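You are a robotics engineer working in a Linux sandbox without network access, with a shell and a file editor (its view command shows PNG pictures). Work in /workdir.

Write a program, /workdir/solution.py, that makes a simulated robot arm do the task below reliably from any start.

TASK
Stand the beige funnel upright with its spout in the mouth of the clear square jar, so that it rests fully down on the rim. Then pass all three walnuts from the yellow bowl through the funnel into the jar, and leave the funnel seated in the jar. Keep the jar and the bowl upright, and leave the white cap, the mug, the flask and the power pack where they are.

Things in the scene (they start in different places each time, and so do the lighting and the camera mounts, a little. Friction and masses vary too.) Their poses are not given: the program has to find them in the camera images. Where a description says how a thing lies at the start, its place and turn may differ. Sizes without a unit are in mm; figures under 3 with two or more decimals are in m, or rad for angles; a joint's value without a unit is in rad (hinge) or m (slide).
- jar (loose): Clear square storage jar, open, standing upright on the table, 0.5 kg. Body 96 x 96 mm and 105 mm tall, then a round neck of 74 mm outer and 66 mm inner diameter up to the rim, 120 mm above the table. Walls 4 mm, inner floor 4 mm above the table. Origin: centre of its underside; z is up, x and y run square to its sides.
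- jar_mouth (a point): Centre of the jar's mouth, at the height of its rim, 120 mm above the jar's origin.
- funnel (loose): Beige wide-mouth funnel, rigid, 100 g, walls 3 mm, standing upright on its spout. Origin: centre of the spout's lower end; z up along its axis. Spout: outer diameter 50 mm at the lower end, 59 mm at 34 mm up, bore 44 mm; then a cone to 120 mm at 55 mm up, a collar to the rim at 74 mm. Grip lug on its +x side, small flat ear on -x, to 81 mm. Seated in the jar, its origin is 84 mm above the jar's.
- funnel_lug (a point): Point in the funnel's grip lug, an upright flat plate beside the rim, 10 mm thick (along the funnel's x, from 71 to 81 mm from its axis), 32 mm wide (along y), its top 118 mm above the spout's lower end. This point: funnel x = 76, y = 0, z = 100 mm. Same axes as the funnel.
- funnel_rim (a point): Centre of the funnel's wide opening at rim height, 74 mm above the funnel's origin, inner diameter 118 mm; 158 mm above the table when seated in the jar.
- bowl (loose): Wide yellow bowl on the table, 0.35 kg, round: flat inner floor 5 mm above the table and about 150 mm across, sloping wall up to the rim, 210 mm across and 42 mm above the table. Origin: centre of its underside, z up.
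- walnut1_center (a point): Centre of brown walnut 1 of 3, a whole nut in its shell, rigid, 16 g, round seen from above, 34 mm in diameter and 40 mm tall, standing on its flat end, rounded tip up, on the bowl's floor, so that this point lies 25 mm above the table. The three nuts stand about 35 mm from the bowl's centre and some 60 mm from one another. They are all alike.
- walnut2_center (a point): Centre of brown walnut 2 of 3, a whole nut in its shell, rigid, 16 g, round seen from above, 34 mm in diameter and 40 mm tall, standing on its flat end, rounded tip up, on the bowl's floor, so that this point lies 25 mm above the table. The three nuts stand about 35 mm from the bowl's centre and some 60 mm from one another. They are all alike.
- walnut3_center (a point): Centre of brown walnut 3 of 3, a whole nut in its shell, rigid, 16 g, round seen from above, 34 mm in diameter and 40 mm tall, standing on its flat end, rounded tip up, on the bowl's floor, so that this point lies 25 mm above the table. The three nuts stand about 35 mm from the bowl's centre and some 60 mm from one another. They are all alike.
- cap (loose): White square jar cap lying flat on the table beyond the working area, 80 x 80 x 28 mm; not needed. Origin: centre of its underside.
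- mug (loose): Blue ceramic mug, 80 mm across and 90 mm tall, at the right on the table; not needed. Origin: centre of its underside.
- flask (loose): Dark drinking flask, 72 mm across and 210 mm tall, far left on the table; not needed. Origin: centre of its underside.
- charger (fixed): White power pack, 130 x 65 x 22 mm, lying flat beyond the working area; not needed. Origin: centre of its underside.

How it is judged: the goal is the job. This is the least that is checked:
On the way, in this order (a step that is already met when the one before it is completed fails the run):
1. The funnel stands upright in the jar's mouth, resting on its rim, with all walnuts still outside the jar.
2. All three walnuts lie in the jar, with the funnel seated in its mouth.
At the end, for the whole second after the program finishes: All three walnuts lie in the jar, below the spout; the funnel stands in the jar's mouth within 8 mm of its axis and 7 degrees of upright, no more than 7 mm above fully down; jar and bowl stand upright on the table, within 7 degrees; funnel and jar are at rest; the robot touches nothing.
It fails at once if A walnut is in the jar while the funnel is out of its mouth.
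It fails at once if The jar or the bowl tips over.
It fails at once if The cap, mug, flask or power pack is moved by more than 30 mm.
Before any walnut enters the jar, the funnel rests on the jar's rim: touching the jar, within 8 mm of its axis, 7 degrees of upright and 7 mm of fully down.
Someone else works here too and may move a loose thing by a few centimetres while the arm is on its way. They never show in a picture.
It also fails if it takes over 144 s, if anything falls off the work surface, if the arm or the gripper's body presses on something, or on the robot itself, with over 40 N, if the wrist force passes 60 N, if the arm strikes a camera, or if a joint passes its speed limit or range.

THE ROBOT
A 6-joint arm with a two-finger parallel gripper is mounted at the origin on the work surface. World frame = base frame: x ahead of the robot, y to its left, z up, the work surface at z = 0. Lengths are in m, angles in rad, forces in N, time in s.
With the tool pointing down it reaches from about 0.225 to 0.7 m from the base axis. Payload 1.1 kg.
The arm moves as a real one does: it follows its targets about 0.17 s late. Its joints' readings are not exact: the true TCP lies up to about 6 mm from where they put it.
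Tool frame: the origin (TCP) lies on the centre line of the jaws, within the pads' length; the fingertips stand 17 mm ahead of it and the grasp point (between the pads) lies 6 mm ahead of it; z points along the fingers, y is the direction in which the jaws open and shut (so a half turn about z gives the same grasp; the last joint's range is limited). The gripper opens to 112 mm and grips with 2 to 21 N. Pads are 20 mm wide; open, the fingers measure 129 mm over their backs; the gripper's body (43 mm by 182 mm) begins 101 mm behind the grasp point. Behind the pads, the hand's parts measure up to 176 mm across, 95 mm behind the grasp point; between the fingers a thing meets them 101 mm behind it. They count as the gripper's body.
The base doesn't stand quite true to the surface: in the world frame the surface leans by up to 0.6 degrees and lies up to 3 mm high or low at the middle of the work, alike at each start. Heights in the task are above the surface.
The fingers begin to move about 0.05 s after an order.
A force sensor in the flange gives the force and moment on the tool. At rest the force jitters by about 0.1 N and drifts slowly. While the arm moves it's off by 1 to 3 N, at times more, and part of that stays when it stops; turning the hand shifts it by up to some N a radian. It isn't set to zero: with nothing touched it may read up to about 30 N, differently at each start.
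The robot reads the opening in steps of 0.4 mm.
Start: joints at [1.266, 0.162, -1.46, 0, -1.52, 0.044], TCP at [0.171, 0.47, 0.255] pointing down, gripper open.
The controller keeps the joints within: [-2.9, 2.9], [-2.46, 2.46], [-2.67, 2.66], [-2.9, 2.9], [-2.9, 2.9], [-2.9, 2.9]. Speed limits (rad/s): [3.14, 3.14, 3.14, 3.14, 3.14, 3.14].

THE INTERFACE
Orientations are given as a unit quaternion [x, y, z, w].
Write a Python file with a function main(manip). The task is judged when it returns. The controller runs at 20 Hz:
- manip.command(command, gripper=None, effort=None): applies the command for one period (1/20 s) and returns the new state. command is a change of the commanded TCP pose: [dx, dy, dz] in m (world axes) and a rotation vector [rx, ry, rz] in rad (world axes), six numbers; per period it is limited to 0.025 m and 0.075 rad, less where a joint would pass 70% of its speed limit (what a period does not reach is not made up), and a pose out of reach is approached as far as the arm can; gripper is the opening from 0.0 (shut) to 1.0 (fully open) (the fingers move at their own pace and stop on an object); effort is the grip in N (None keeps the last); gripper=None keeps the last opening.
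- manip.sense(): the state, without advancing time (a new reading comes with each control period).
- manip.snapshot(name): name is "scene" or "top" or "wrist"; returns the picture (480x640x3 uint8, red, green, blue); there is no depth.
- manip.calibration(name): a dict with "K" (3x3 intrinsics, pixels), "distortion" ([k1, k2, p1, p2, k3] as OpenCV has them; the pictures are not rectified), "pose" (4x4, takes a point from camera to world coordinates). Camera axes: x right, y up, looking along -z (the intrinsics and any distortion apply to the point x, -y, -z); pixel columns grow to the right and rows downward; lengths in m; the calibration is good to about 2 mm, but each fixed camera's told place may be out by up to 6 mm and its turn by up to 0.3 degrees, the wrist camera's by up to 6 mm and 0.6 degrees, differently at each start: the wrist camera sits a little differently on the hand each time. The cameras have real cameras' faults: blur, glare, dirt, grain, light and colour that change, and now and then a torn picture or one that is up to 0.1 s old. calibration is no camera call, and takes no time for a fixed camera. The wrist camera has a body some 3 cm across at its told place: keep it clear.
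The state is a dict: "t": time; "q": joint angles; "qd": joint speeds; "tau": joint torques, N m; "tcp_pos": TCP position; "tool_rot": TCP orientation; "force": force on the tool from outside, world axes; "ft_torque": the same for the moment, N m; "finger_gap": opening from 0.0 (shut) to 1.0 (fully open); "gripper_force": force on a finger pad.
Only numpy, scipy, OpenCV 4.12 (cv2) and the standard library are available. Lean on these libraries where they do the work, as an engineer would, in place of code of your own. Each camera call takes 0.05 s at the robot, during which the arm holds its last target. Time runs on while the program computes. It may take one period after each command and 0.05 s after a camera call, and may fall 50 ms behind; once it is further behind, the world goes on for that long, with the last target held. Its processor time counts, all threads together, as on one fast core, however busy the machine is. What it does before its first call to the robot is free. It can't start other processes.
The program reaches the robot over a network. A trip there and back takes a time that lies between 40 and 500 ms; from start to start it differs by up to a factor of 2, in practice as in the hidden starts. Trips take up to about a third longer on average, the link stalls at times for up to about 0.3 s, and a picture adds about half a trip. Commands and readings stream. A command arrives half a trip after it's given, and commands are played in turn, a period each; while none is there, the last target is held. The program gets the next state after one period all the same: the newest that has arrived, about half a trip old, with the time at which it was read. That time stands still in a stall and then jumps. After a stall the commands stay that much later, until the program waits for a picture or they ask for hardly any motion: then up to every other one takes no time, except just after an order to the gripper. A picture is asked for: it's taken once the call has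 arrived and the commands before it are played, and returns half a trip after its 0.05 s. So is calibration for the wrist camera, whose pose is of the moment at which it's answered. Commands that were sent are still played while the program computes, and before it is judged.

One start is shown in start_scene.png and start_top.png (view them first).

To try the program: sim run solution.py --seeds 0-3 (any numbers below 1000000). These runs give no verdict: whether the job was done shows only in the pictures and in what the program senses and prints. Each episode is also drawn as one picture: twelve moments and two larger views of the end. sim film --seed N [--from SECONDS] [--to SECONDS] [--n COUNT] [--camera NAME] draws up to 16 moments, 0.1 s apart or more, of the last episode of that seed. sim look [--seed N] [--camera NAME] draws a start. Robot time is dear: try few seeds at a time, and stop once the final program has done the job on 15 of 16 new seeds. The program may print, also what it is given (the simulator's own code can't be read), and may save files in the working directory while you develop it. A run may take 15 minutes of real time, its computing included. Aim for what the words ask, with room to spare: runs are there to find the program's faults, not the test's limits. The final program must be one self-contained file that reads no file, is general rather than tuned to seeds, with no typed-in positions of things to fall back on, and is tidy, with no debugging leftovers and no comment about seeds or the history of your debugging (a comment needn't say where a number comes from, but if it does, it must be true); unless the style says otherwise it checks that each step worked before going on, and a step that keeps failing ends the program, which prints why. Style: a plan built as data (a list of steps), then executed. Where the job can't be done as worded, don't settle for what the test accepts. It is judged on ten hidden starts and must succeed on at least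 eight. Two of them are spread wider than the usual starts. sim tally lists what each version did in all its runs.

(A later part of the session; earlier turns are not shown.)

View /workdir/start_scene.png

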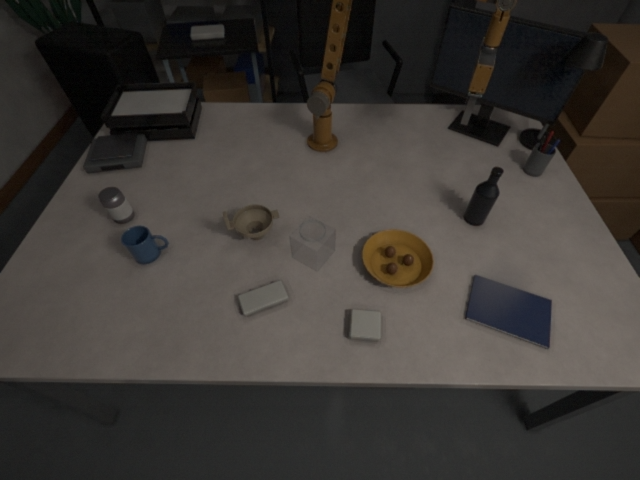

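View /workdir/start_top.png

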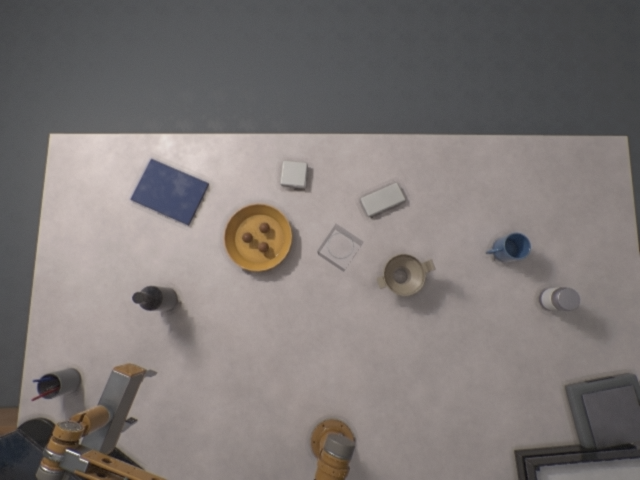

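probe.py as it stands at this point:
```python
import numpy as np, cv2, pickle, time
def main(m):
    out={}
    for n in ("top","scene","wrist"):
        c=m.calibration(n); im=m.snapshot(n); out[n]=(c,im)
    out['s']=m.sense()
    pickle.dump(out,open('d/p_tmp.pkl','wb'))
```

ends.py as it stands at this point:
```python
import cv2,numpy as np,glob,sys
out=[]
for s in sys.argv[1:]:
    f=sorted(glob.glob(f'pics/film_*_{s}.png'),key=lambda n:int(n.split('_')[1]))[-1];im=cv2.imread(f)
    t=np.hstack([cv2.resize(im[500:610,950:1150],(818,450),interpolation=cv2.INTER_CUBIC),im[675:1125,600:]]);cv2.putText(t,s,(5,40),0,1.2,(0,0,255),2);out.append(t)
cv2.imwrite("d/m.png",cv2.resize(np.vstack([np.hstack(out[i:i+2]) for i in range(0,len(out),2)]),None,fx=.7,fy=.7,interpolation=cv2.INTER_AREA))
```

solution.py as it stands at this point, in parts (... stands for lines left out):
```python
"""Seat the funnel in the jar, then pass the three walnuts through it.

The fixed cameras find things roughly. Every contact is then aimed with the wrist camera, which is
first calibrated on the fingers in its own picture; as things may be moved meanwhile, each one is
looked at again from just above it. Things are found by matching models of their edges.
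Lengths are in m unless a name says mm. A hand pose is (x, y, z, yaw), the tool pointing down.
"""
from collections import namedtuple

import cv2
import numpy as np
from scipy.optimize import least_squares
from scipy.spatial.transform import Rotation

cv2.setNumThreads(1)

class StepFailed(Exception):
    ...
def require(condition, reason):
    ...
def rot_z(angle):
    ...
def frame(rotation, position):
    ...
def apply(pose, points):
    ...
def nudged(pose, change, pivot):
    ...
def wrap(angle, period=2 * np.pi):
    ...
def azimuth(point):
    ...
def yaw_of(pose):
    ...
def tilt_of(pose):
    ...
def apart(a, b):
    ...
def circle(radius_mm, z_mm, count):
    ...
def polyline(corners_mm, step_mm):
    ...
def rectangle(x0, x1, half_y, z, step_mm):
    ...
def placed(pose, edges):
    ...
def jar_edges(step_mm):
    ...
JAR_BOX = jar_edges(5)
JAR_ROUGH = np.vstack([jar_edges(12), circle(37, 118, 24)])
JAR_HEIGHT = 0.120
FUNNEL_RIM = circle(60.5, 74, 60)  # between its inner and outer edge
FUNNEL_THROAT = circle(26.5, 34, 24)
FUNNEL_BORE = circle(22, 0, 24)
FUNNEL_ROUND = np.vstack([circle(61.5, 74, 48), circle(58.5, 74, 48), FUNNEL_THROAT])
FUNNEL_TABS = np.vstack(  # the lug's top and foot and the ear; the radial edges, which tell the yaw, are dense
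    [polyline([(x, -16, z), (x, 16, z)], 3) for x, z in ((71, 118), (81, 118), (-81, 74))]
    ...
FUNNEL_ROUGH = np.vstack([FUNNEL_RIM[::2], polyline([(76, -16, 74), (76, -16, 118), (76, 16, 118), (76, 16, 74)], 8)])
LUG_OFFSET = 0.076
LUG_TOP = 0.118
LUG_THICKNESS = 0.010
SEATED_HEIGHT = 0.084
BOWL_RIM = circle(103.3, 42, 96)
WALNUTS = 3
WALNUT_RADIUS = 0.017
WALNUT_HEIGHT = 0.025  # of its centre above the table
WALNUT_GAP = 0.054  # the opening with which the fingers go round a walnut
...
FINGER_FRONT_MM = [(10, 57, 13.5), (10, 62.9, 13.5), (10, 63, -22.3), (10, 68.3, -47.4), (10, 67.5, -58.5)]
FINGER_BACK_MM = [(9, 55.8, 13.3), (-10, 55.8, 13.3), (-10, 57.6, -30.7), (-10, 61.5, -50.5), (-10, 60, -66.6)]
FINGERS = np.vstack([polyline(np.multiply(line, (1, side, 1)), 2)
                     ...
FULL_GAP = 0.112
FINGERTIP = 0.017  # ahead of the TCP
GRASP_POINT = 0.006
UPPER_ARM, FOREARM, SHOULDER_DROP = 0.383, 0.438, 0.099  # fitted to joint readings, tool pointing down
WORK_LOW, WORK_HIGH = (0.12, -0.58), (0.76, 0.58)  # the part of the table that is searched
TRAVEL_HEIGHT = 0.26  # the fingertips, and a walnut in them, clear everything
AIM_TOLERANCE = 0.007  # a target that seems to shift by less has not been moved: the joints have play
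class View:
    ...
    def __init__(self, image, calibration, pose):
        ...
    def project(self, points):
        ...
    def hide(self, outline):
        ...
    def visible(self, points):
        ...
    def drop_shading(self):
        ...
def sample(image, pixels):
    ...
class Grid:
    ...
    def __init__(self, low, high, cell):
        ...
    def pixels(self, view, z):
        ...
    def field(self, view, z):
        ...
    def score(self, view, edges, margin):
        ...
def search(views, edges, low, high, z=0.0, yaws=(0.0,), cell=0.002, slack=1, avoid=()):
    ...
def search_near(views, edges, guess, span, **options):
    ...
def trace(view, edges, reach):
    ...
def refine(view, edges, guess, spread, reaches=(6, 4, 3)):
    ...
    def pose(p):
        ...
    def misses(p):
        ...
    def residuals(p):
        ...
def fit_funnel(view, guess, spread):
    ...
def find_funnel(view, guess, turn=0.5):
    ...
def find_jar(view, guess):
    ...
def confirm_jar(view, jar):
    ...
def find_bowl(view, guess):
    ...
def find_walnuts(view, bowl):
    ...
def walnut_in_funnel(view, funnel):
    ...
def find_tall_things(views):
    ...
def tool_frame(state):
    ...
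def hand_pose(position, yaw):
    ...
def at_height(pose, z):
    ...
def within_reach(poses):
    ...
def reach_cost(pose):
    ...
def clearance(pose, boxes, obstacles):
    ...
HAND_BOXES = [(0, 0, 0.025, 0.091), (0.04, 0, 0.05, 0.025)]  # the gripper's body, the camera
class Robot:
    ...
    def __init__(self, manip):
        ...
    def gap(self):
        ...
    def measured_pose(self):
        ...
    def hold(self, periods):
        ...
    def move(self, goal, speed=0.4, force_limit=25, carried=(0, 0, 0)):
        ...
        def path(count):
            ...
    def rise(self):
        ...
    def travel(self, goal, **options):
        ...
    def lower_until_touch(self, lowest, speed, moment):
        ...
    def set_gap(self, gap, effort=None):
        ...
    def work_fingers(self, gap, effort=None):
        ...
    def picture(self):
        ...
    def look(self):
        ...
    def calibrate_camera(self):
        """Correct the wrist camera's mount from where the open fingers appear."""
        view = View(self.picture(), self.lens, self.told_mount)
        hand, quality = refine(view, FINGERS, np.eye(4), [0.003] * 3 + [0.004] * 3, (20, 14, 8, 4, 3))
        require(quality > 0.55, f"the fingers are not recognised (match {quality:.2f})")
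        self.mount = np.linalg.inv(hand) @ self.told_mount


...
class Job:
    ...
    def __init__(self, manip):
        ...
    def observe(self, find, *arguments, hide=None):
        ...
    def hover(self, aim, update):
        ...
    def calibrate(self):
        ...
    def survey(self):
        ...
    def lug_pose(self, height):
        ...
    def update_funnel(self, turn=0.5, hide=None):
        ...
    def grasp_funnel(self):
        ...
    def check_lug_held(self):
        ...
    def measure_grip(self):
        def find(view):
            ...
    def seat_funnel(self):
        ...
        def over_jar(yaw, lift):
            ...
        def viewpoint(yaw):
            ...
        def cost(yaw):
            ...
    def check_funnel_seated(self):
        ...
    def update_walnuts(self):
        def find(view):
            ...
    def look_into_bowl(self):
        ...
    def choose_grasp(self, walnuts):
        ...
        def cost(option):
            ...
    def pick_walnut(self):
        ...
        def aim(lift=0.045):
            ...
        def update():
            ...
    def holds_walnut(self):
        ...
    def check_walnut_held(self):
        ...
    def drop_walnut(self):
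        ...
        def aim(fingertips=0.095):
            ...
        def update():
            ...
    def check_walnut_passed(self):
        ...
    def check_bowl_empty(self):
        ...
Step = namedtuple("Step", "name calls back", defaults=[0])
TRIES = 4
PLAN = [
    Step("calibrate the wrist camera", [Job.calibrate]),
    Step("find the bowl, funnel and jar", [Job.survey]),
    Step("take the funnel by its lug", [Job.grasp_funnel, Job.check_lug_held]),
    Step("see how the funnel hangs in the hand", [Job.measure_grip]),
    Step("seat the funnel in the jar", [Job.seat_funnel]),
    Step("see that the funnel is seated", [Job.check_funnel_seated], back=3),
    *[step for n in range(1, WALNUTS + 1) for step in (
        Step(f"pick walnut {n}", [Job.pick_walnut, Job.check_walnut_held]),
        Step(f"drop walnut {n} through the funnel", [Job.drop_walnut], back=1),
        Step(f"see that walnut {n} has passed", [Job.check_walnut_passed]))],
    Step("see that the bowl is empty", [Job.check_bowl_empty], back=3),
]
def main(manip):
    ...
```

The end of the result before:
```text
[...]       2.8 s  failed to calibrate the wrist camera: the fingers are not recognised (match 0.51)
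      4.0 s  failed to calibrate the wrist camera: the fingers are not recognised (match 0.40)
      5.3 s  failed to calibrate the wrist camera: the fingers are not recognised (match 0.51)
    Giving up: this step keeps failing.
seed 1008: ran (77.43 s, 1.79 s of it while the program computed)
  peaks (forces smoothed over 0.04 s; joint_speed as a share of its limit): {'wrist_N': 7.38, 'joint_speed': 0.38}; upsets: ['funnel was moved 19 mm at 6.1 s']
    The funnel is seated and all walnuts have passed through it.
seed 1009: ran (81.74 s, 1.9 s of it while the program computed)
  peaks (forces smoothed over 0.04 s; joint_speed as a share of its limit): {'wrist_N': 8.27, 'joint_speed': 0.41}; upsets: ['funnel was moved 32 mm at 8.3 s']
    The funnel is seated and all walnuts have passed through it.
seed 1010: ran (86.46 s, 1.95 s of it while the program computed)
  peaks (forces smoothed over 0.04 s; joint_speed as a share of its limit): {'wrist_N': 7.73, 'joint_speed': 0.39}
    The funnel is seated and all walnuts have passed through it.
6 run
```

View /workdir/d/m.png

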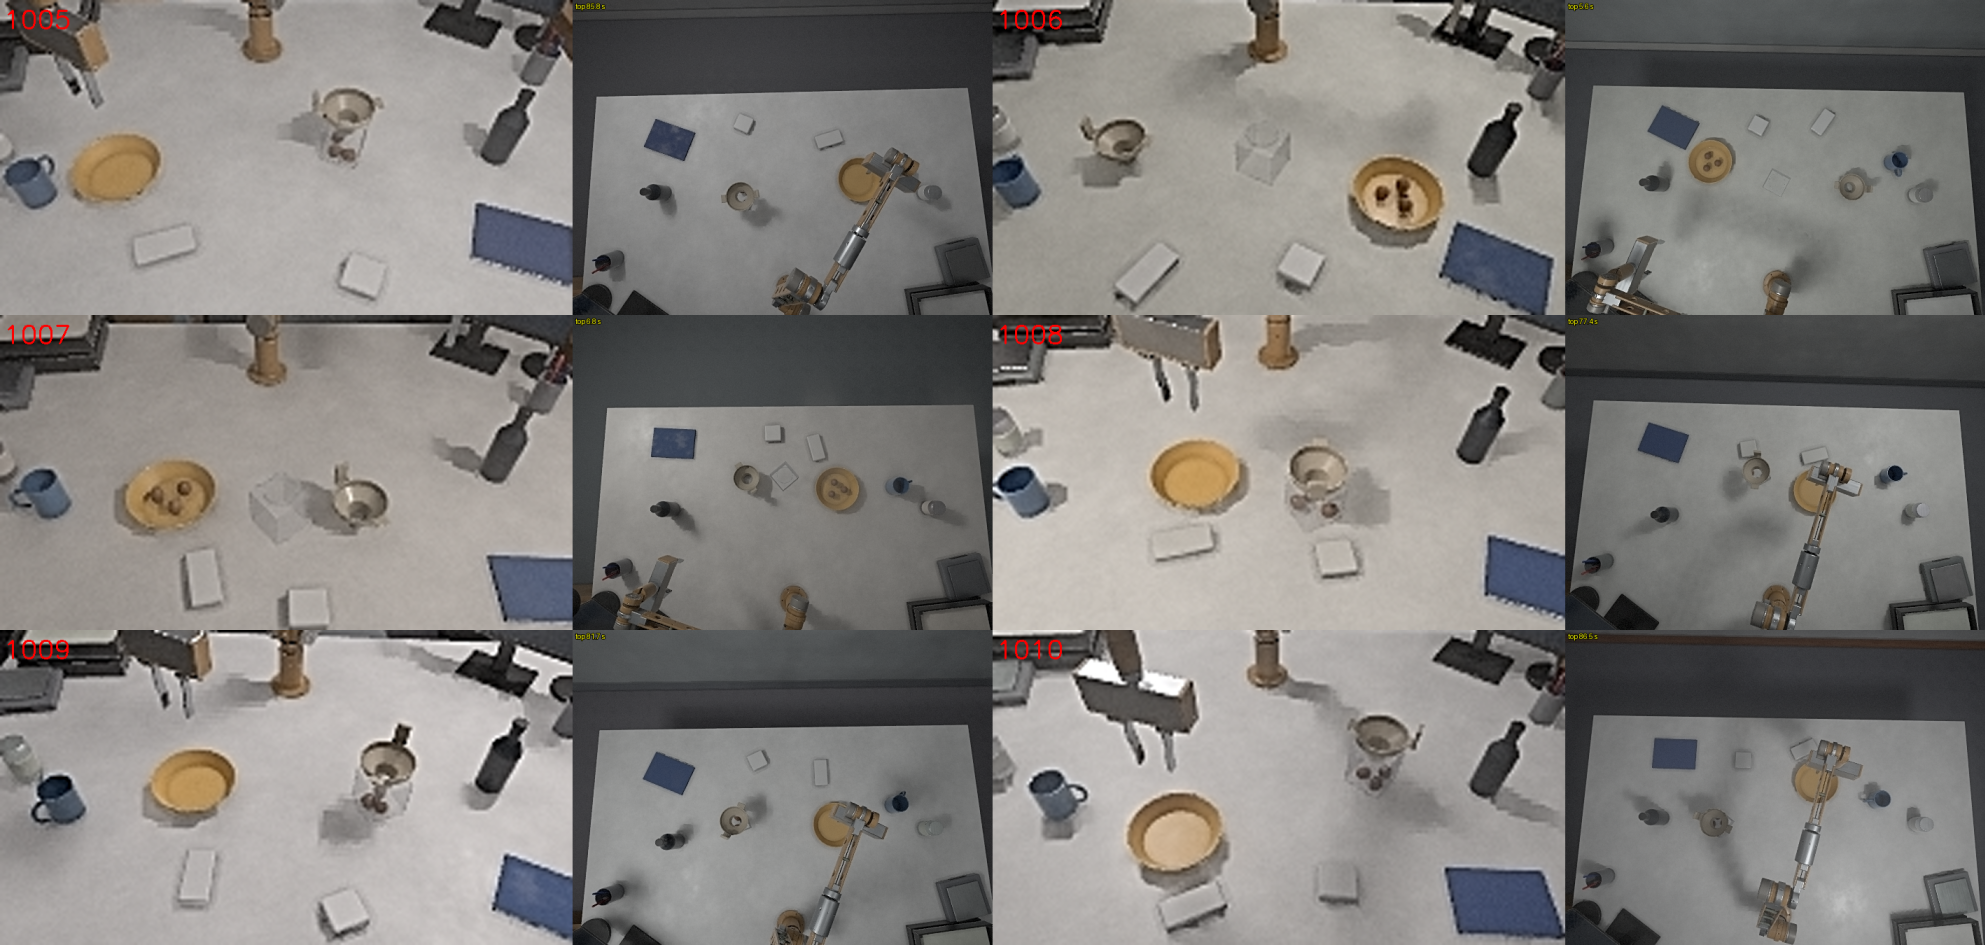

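```bash
cd /workdir; for s in 1006 1007; do sim run probe.py --seeds $s | head -1; mv d/p_tmp.pkl d/p_$s.pkl; done; cat > t12.py <<'E'
import pickle
from solution import *
np.set_printoptions(precision=2,suppress=True)
out=[]
for s in (1006,1007):
    o=pickle.load(open(f'd/p_{s}.pkl','rb'));c,im=o['wrist'];X=np.linalg.inv(tool_frame(o['s']))@c['pose']
    v=View(im,c,X);h,q=refine(v,FINGERS,np.eye(4),[.003]*3+[.004]*3,(20,14,8,4,3));print(h[:3,3]*1000,q)
    x=cv2.resize(cv2.normalize(im[...,::-1],None,0,255,cv2.NORM_MINMAX),None,fx=2,fy=2)
    for u in v.project(apply(h,FINGERS[:,:3]))*2:cv2.circle(x,(round(u[0]),round(u[1])),2,(0,0,255),-1)
    for u in v.project(FINGERS[:,:3])*2:cv2.circle(x,(round(u[0]),round(u[1])),1,(0,255,0),-1)
    out.append(x[400:])
cv2.imwrite('d/m.png',np.vstack(out))
E
python3 t12.py
```

View /workdir/d/m.png

```text
seed 1006: ran (3.27 s)
seed 1007: ran (4.33 s)
[ 1.57 -0.03 11.17] 0.500052727593316
[ 3.48 -1.69  2.17] 0.5363842858208551
```

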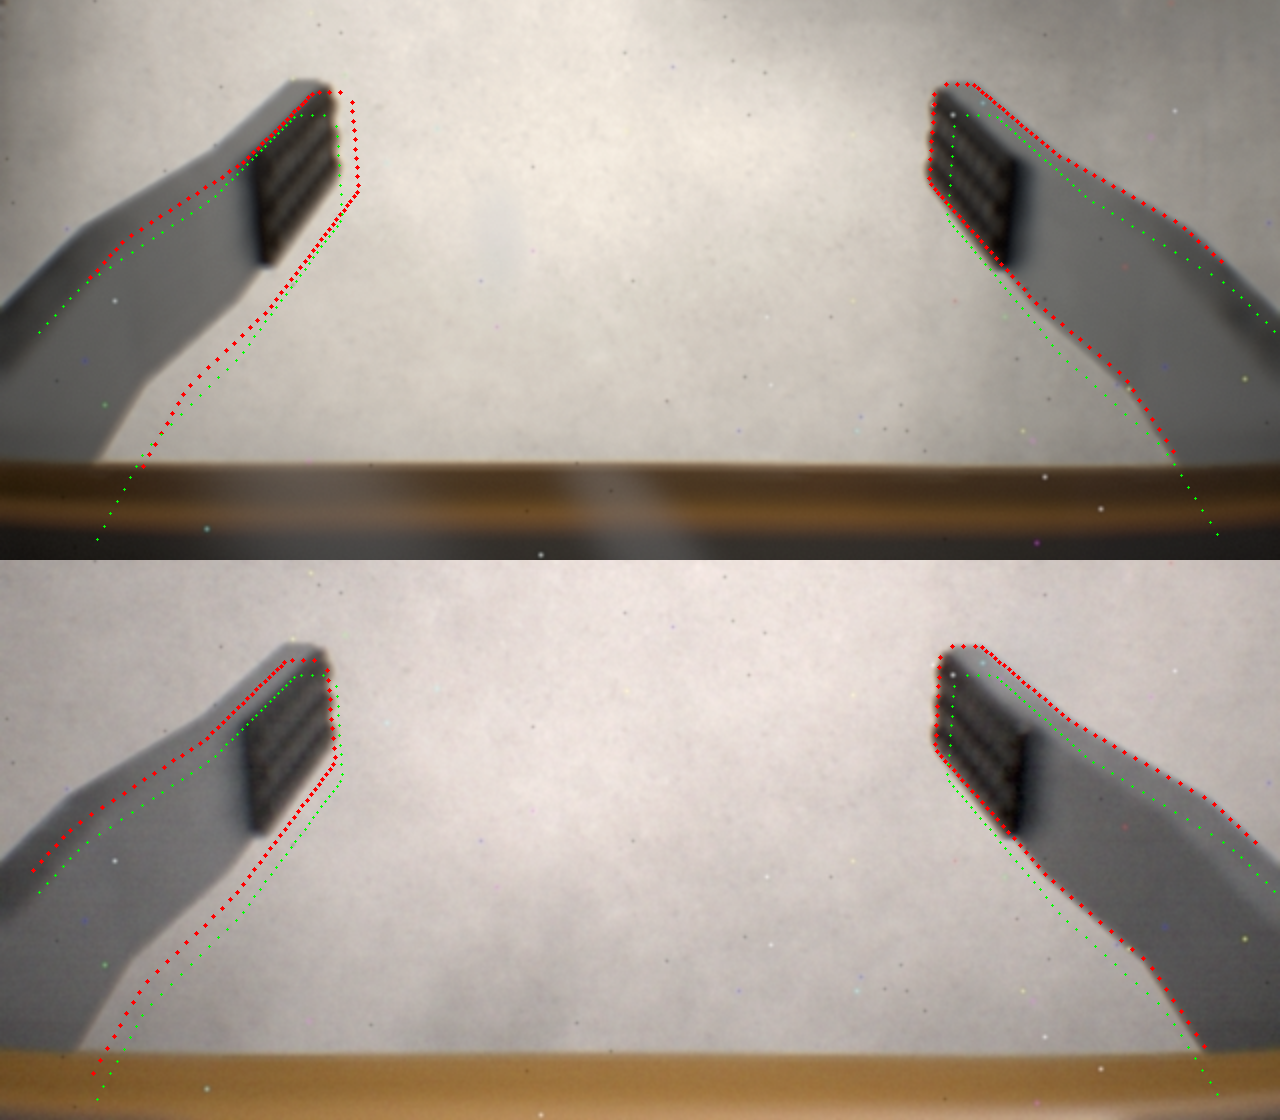

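```bash
cd /workdir; python3 - <<'E'
s=open('solution.py').read()
def rep(a,b):
    global s
    assert s.count(a)==1,a
    s=s.replace(a,b)
rep('''        hand, quality = refine(view, FINGERS, np.eye(4), [0.003] * 3 + [0.004] * 3, (20, 14, 8, 4, 3))
        require(quality > 0.55,''','''        spread = [0.003] * 3 + [0.004] * 3
        starts = [frame(np.eye(3), shift) for shift in product((-0.005, 0, 0.005), (-0.005, 0, 0.005), (-0.003, 0.003))]
        rough, _ = max((refine(view, FINGERS[::2], start, spread, (16, 8, 4)) for start in starts), key=lambda f: f[1])
        hand, quality = refine(view, FINGERS, rough, spread, (4, 3))
        require(quality > 0.62,''')
rep("from collections import namedtuple\n","from collections import namedtuple\nfrom itertools import product\n")
open('solution.py','w').write(s)
E
cat > t13.py <<'E'
import pickle,time
import solution as S
from solution import *
np.set_printoptions(precision=2,suppress=True,linewidth=200)
rng=np.random.default_rng(1);Q=[];S.require=lambda c,m:Q.append(float(m[-5:-1]))
for s in [0,3,6,7,8,9,11,12,13,18,22,1006,1007]:
    o=pickle.load(open(f'd/p_{s}.pkl','rb'));c,im=o['wrist']
    r=Robot.__new__(Robot);r.lens=c;r.picture=lambda:im;X=r.told_mount=np.linalg.inv(tool_frame(o['s']))@c['pose'];Q.clear()
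    t=time.process_time();r.calibrate_camera();t=time.process_time()-t;M=r.mount;E=[]
    for _ in range(12):
        d=rng.normal(size=3);w=rng.normal(size=3);r.told_mount=nudged(M,np.r_[d/np.linalg.norm(d)*.008,w/np.linalg.norm(w)*.0105],M[:3,3]);r.calibrate_camera()
        D=r.mount@np.linalg.inv(M);E.append([np.linalg.norm(apply(D,(0,0,z))-(0,0,z))*1000 for z in(.01,.06,.2)])
    print(s,(M-X)[:3,3]*1000,'rot %.2f'%np.degrees(Rotation.from_matrix((M@np.linalg.inv(X))[:3,:3]).magnitude()),'t %.2f q %.2f minq %.2f'%(t,Q[0],min(Q)),'max err',np.max(E,0))
E
OMP_NUM_THREADS=1 python3 t13.py
```

```text
0 [ 1.75 -3.05 -0.13] rot 0.57 t 0.50 q 0.89 minq 0.89 max err [0.05 0.08 0.22]
3 [-1.91 -1.05  0.65] rot 0.35 t 0.48 q 0.94 minq 0.92 max err [0.04 0.06 0.17]
6 [-1.32 -2.17  2.41] rot 0.29 t 0.48 q 0.94 minq 0.94 max err [0.04 0.06 0.17]
7 [-1.74  1.71 -0.59] rot 0.42 t 0.43 q 0.95 minq 0.94 max err [0.04 0.07 0.18]
8 [ 0.08  1.88 -0.49] rot 0.41 t 0.39 q 0.89 minq 0.88 max err [0.05 0.08 0.2 ]
9 [-0.34 -2.58  0.51] rot 0.40 t 0.40 q 0.94 minq 0.94 max err [0.04 0.08 0.21]
11 [ 3.34 -0.96 -3.78] rot 0.41 t 0.43 q 0.90 minq 0.89 max err [0.05 0.1  0.25]
12 [-3.21 -0.84  2.26] rot 0.40 t 0.41 q 0.88 minq 0.88 max err [0.05 0.06 0.2 ]
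13 [-0.31 -2.96  1.63] rot 0.43 t 0.41 q 0.95 minq 0.94 max err [0.04 0.08 0.2 ]
18 [ 2.19 -1.35  2.27] rot 0.29 t 0.40 q 0.92 minq 0.92 max err [0.05 0.06 0.18]
22 [ 1.36 -0.95 -3.17] rot 0.29 t 0.37 q 0.95 minq 0.92 max err [0.06 0.12 0.29]
1006 [-4.35  1.93 -5.29] rot 0.35 t 0.46 q 0.96 minq 0.96 max err [0.05 0.07 0.24]
1007 [-5.15  1.22 -2.03] rot 0.39 t 0.49 q 0.97 minq 0.96 max err [0.04 0.04 0.16]
```

```bash
cd /workdir; (sim run solution.py --seeds 1006-1007; sim run solution.py --seeds 2001-2004) | grep -v " done: \|printed\|drawn"; python3 ends.py 1006 1007 $(seq 2001 2004)
```

View /workdir/d/m.png

```text
seed 1006: ran (77.87 s, 2.29 s of it while the program computed)
  peaks (forces smoothed over 0.04 s; joint_speed as a share of its limit): {'wrist_N': 5.95, 'joint_speed': 0.38}; upsets: ['funnel was moved 27 mm at 9.9 s']
    The funnel is seated and all walnuts have passed through it.
seed 1007: ran (81.22 s, 2.17 s of it while the program computed)
  peaks (forces smoothed over 0.04 s; joint_speed as a share of its limit): {'wrist_N': 7.69, 'joint_speed': 0.52}; upsets: ['funnel was moved 19 mm at 7.3 s']
    The funnel is seated and all walnuts have passed through it.
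2 run
seed 2001: ran (85.83 s, 2.17 s of it while the program computed)
  peaks (forces smoothed over 0.04 s; joint_speed as a share of its limit): {'wrist_N': 6.33, 'joint_speed': 0.47}
    The funnel is seated and all walnuts have passed through it.
seed 2002: ran (71.68 s, 2.17 s of it while the program computed)
  peaks (forces smoothed over 0.04 s; joint_speed as a share of its limit): {'wrist_N': 7.5, 'joint_speed': 0.43}
    The funnel is seated and all walnuts have passed through it.
seed 2003: ran (78.55 s, 2.12 s of it while the program computed)
  peaks (forces smoothed over 0.04 s; joint_speed as a share of its limit): {'wrist_N': 7.0, 'joint_speed': 0.35}
    The funnel is seated and all walnuts have passed through it.
seed 2004: ran (89.58 s, 2.12 s of it while the program computed)
  peaks (forces smoothed over 0.04 s; joint_speed as a share of its limit): {'wrist_N': 8.91, 'joint_speed': 0.43}; upsets: ['funnel was moved 35 mm at 8.3 s']
    The funnel is seated and all walnuts have passed through it.
4 run
```

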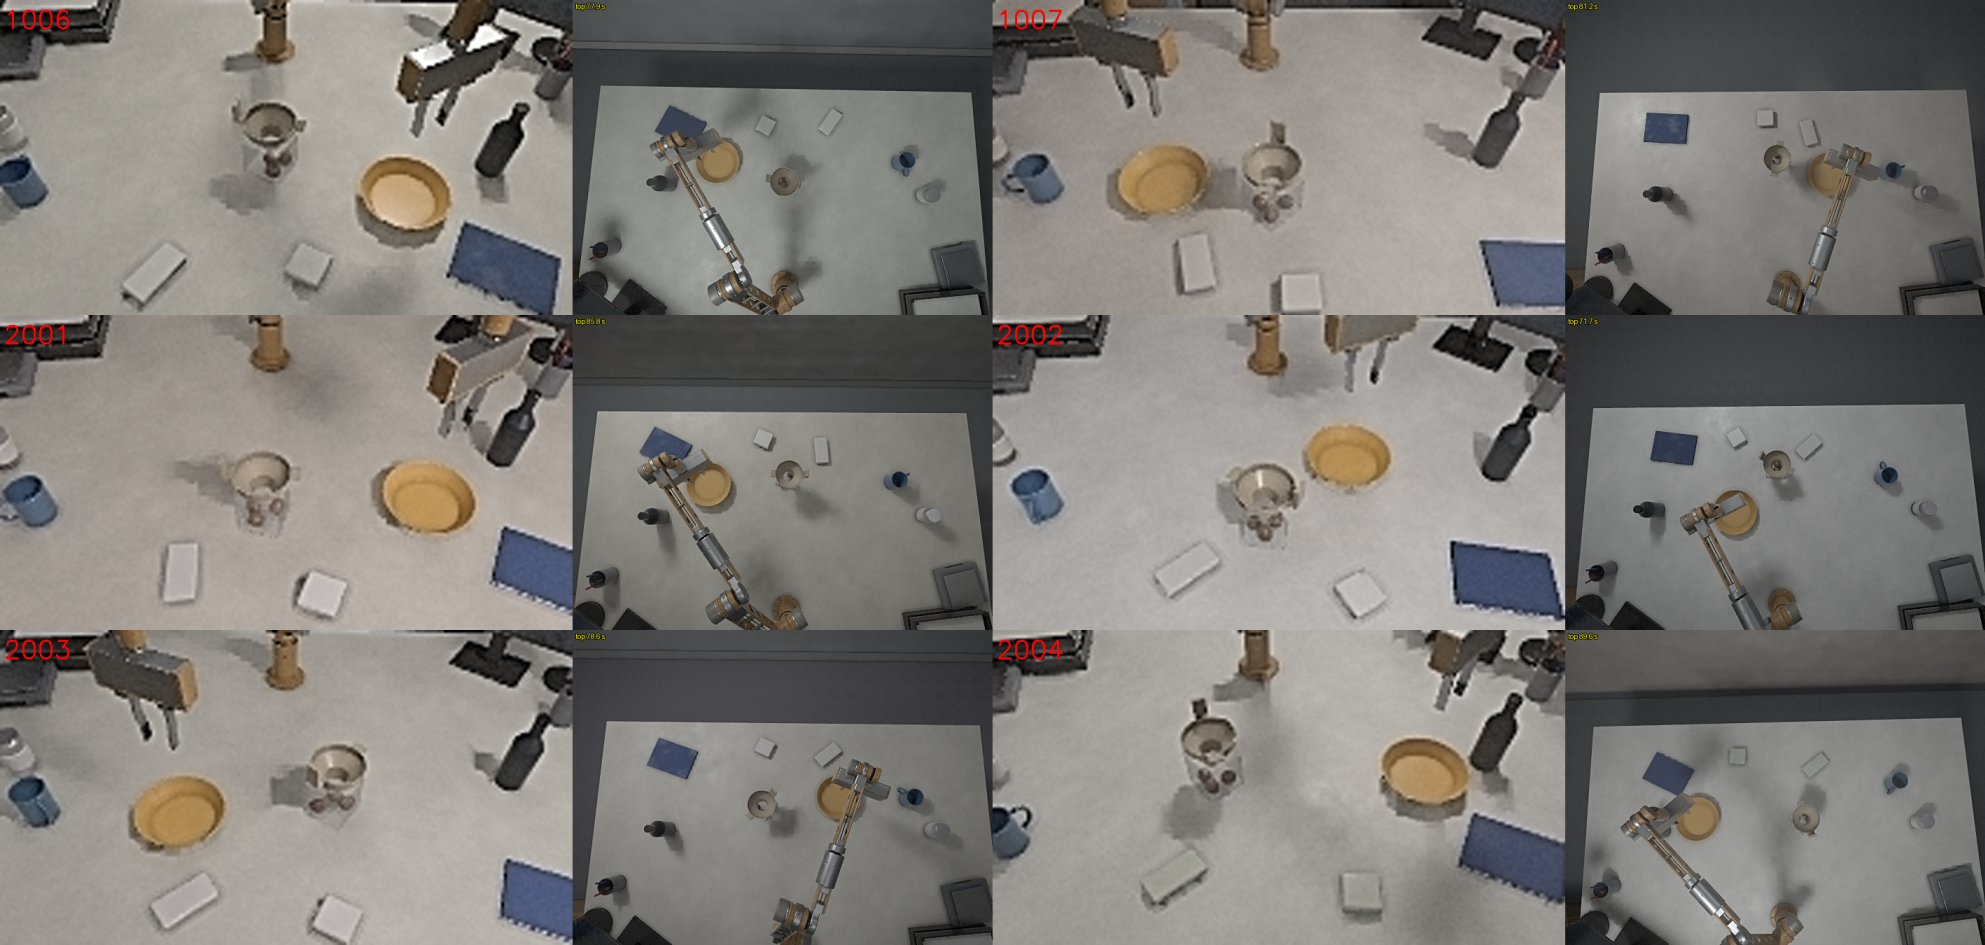

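```bash
cd /workdir; sim run solution.py --seeds 2005-2010 | grep -v " done: \|printed\|drawn"; python3 ends.py $(seq 2005 2010)
```

View /workdir/d/m.png

```text
seed 2005: ran (71.97 s, 2.36 s of it while the program computed)
  peaks (forces smoothed over 0.04 s; joint_speed as a share of its limit): {'wrist_N': 7.28, 'joint_speed': 0.47}; upsets: ['funnel was moved 27 mm at 7.1 s']
    The funnel is seated and all walnuts have passed through it.
seed 2006: ran (72.14 s, 2.27 s of it while the program computed)
  peaks (forces smoothed over 0.04 s; joint_speed as a share of its limit): {'wrist_N': 7.98, 'joint_speed': 0.39}; upsets: ['funnel was moved 24 mm at 5.8 s']
    The funnel is seated and all walnuts have passed through it.
seed 2007: ran (76.62 s, 2.17 s of it while the program computed)
  peaks (forces smoothed over 0.04 s; joint_speed as a share of its limit): {'wrist_N': 7.01, 'joint_speed': 0.52}; upsets: ['funnel was moved 34 mm at 5.9 s']
    The funnel is seated and all walnuts have passed through it.
seed 2008: ran (85.78 s, 2.4 s of it while the program computed)
  peaks (forces smoothed over 0.04 s; joint_speed as a share of its limit): {'wrist_N': 8.67, 'joint_speed': 0.25}
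    The funnel is seated and all walnuts have passed through it.
seed 2009: ran (77.49 s, 2.07 s of it while the program computed)
  peaks (forces smoothed over 0.04 s; joint_speed as a share of its limit): {'wrist_N': 7.41, 'joint_speed': 0.41}; upsets: ['funnel was moved 31 mm at 8.2 s']
    The funnel is seated and all walnuts have passed through it.
seed 2010: ran (74.02 s, 2.02 s of it while the program computed)
  peaks (forces smoothed over 0.04 s; joint_speed as a share of its limit): {'wrist_N': 8.64, 'joint_speed': 0.27}
    The funnel is seated and all walnuts have passed through it.
6 run
```

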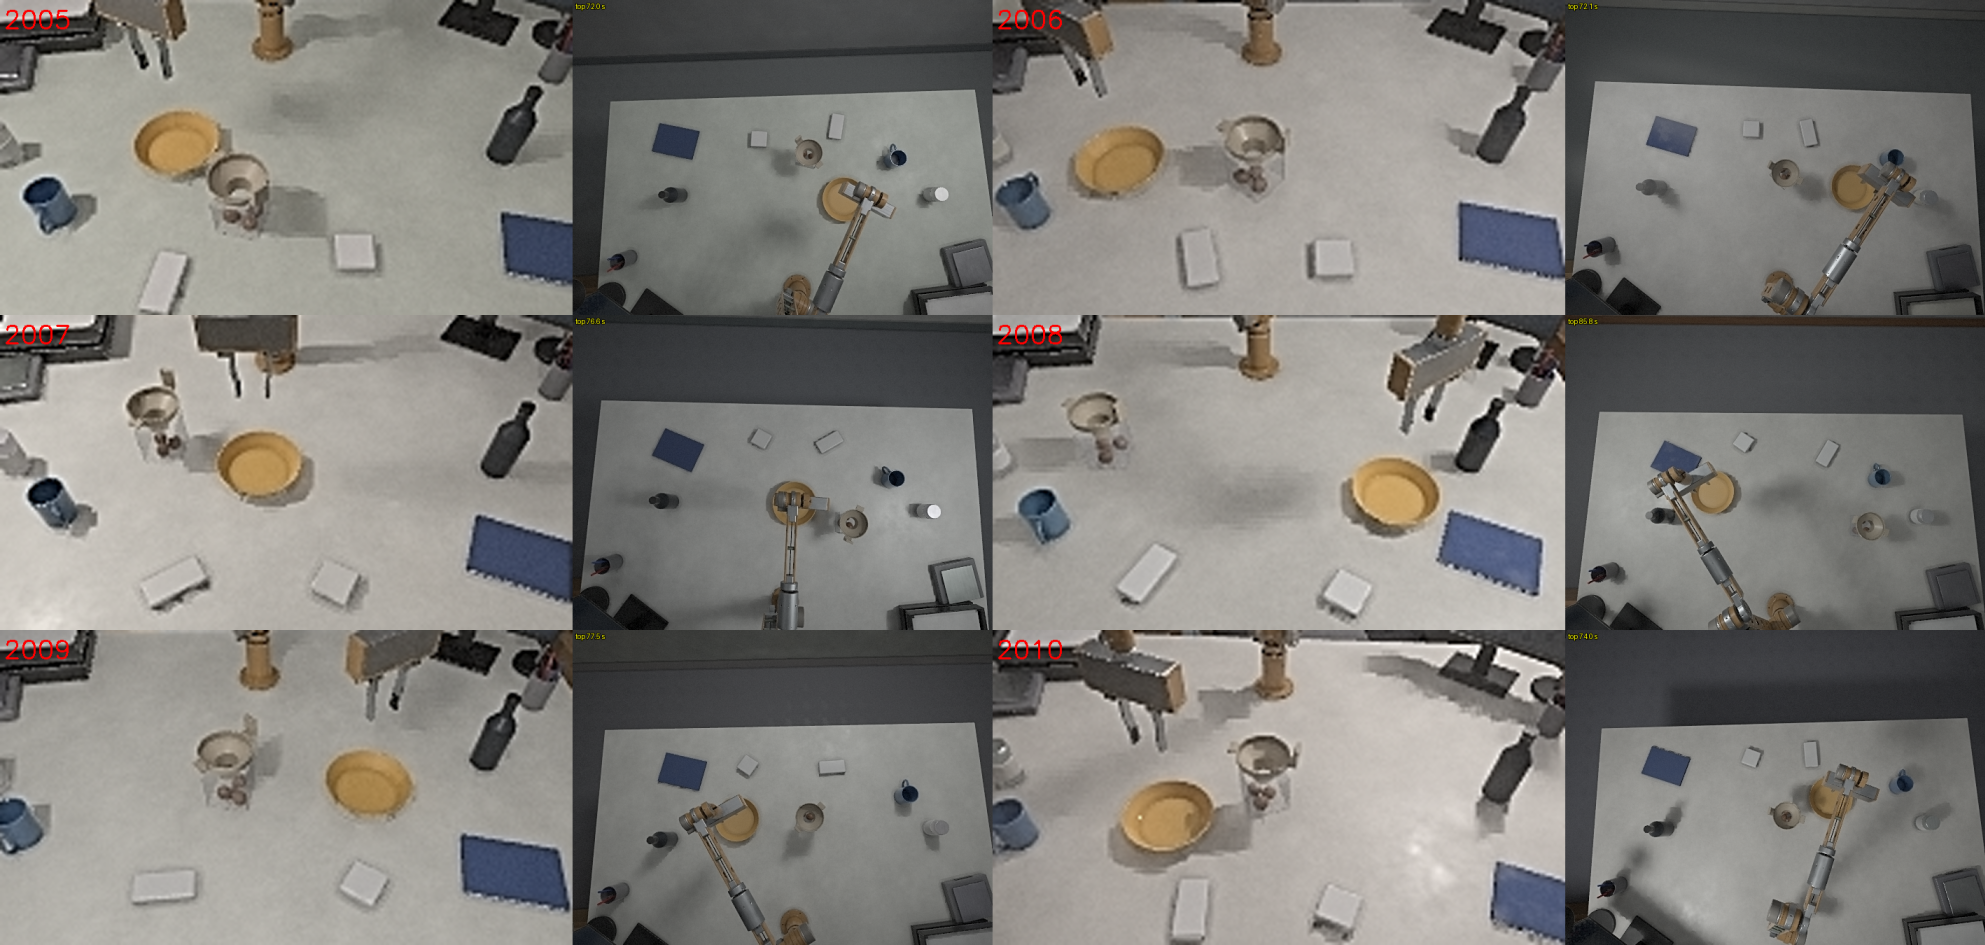

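```bash
cd /workdir; sim run solution.py --seeds 2011-2016 | grep -v " done: \|printed\|drawn"; python3 ends.py $(seq 2011 2016); sim tally
```

View /workdir/d/m.png

```text
seed 2011: ran (80.33 s, 2.27 s of it while the program computed)
  peaks (forces smoothed over 0.04 s; joint_speed as a share of its limit): {'wrist_N': 7.94, 'joint_speed': 0.38}; upsets: ['funnel was moved 30 mm at 8.0 s']
    The funnel is seated and all walnuts have passed through it.
seed 2012: ran (85.63 s, 2.23 s of it while the program computed)
  peaks (forces smoothed over 0.04 s; joint_speed as a share of its limit): {'wrist_N': 8.3, 'joint_speed': 0.3}
    The funnel is seated and all walnuts have passed through it.
seed 2013: ran (85.32 s, 2.1 s of it while the program computed)
  peaks (forces smoothed over 0.04 s; joint_speed as a share of its limit): {'wrist_N': 8.55, 'joint_speed': 0.54}; upsets: ['funnel was moved 24 mm at 9.0 s']
    The funnel is seated and all walnuts have passed through it.
seed 2014: ran (87.09 s, 2.26 s of it while the program computed)
  peaks (forces smoothed over 0.04 s; joint_speed as a share of its limit): {'wrist_N': 7.61, 'joint_speed': 0.4}; upsets: ['funnel was moved 28 mm at 8.5 s']
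    The funnel is seated and all walnuts have passed through it.
seed 2015: ran (70.9 s, 2.23 s of it while the program computed)
  peaks (forces smoothed over 0.04 s; joint_speed as a share of its limit): {'wrist_N': 6.69, 'joint_speed': 0.53}; upsets: ['funnel was moved 31 mm at 7.4 s']
    The funnel is seated and all walnuts have passed through it.
seed 2016: ran (84.72 s, 2.27 s of it while the program computed)
  peaks (forces smoothed over 0.04 s; joint_speed as a share of its limit): {'wrist_N': 7.34, 'joint_speed': 0.38}; upsets: ['funnel was moved 34 mm at 12.3 s']
    The funnel is seated and all walnuts have passed through it.
6 run
version 1, probe.py: 1 runs, on seeds 0; peak wrist force 0 N, highest fall 0 mm
version 2, probe.py: 13 runs, on seeds 0,3,6-9,11-13,18,22,1006-1007; peak wrist force 0 N, highest fall 0 mm
version 3, dev.py: 2 runs, on seeds 8,12; peak wrist force 2 N, highest fall 0 mm
version 4, dev.py: 1 runs, on seeds 8; peak wrist force 2 N, highest fall 87 mm
version 5, dev.py: 3 runs, on seeds 11-12,18; peak wrist force 3 N, highest fall 0 mm
version 6, dev.py: 1 runs, on seeds 12; peak wrist force 3 N, highest fall 75 mm
version 7, dev.py: 4 runs, on seeds 7,11,18-19; peak wrist force 8 N, highest fall 85 mm
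version 8, dev.py: 1 runs, on seeds 9; peak wrist force 6 N, highest fall 85 mm
version 9, solution.py: 10 runs, on seeds 1001-1010; peak wrist force 8 N, highest fall 97 mm
version 10, solution.py as it stands: 18 runs, on seeds 1006-1007,2001-2016; peak wrist force 9 N, highest fall 97 mm
```

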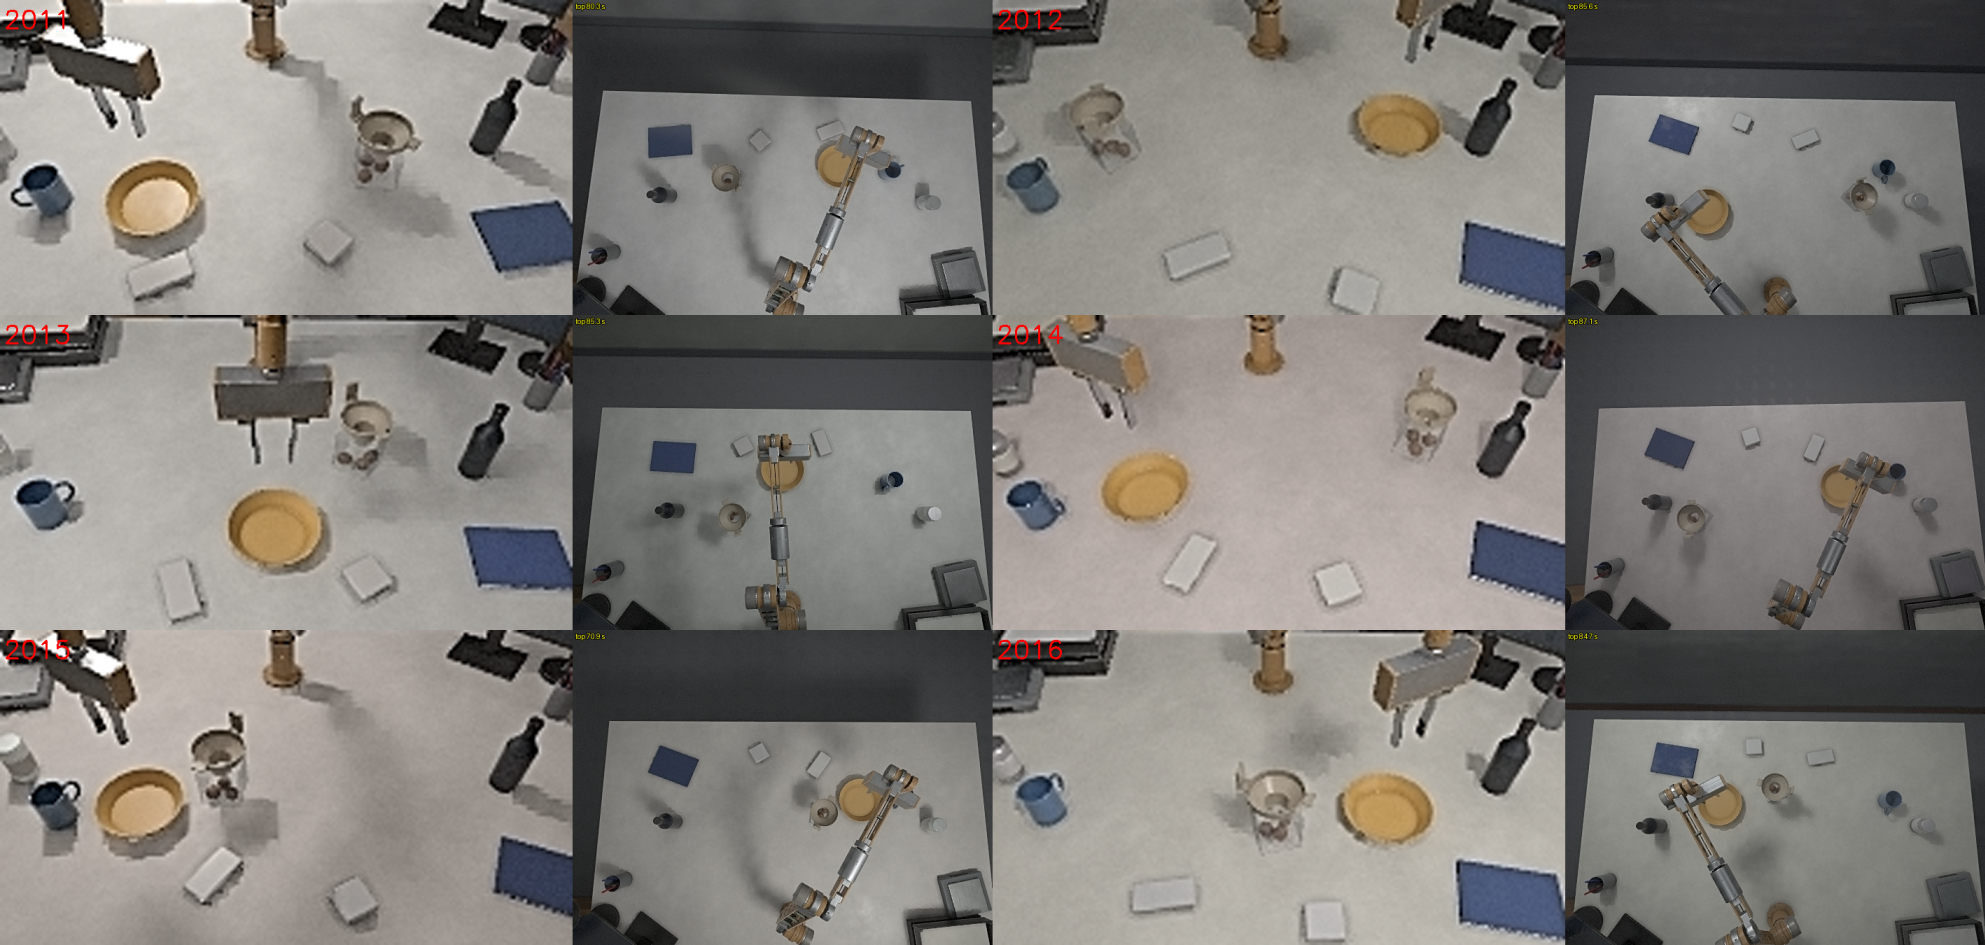

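```bash
cd /workdir; sim film --seed 2016 --from 8 --to 14 --n 16 --camera wrist | tee /tmp/o; cp $(grep -o '/workdir/pics/[^ ]*png' /tmp/o) d/m.png; grep -n -i "seed\|debug\|open(" solution.py; rm -f dev.py
```

View /workdir/d/m.png

```text
picture: /workdir/pics/part_0_2016.png
```

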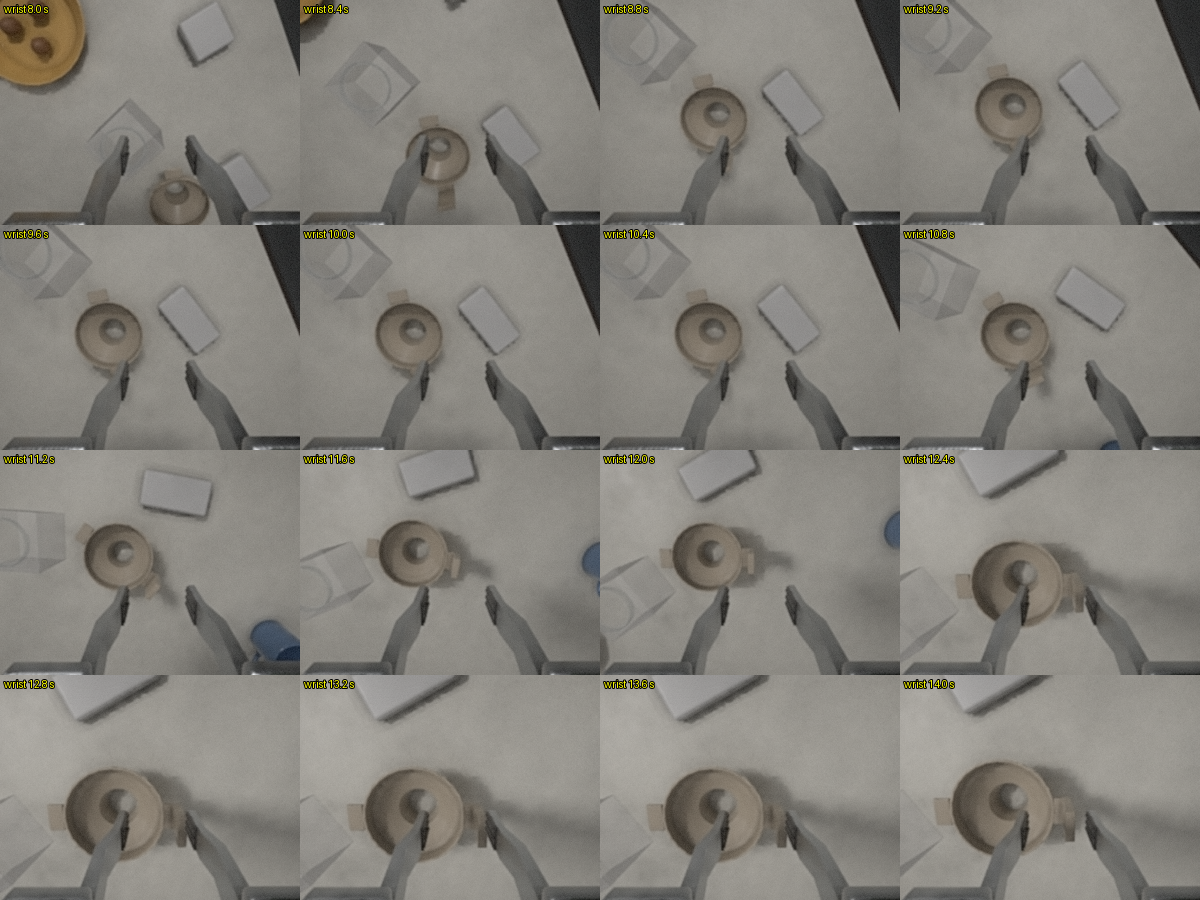

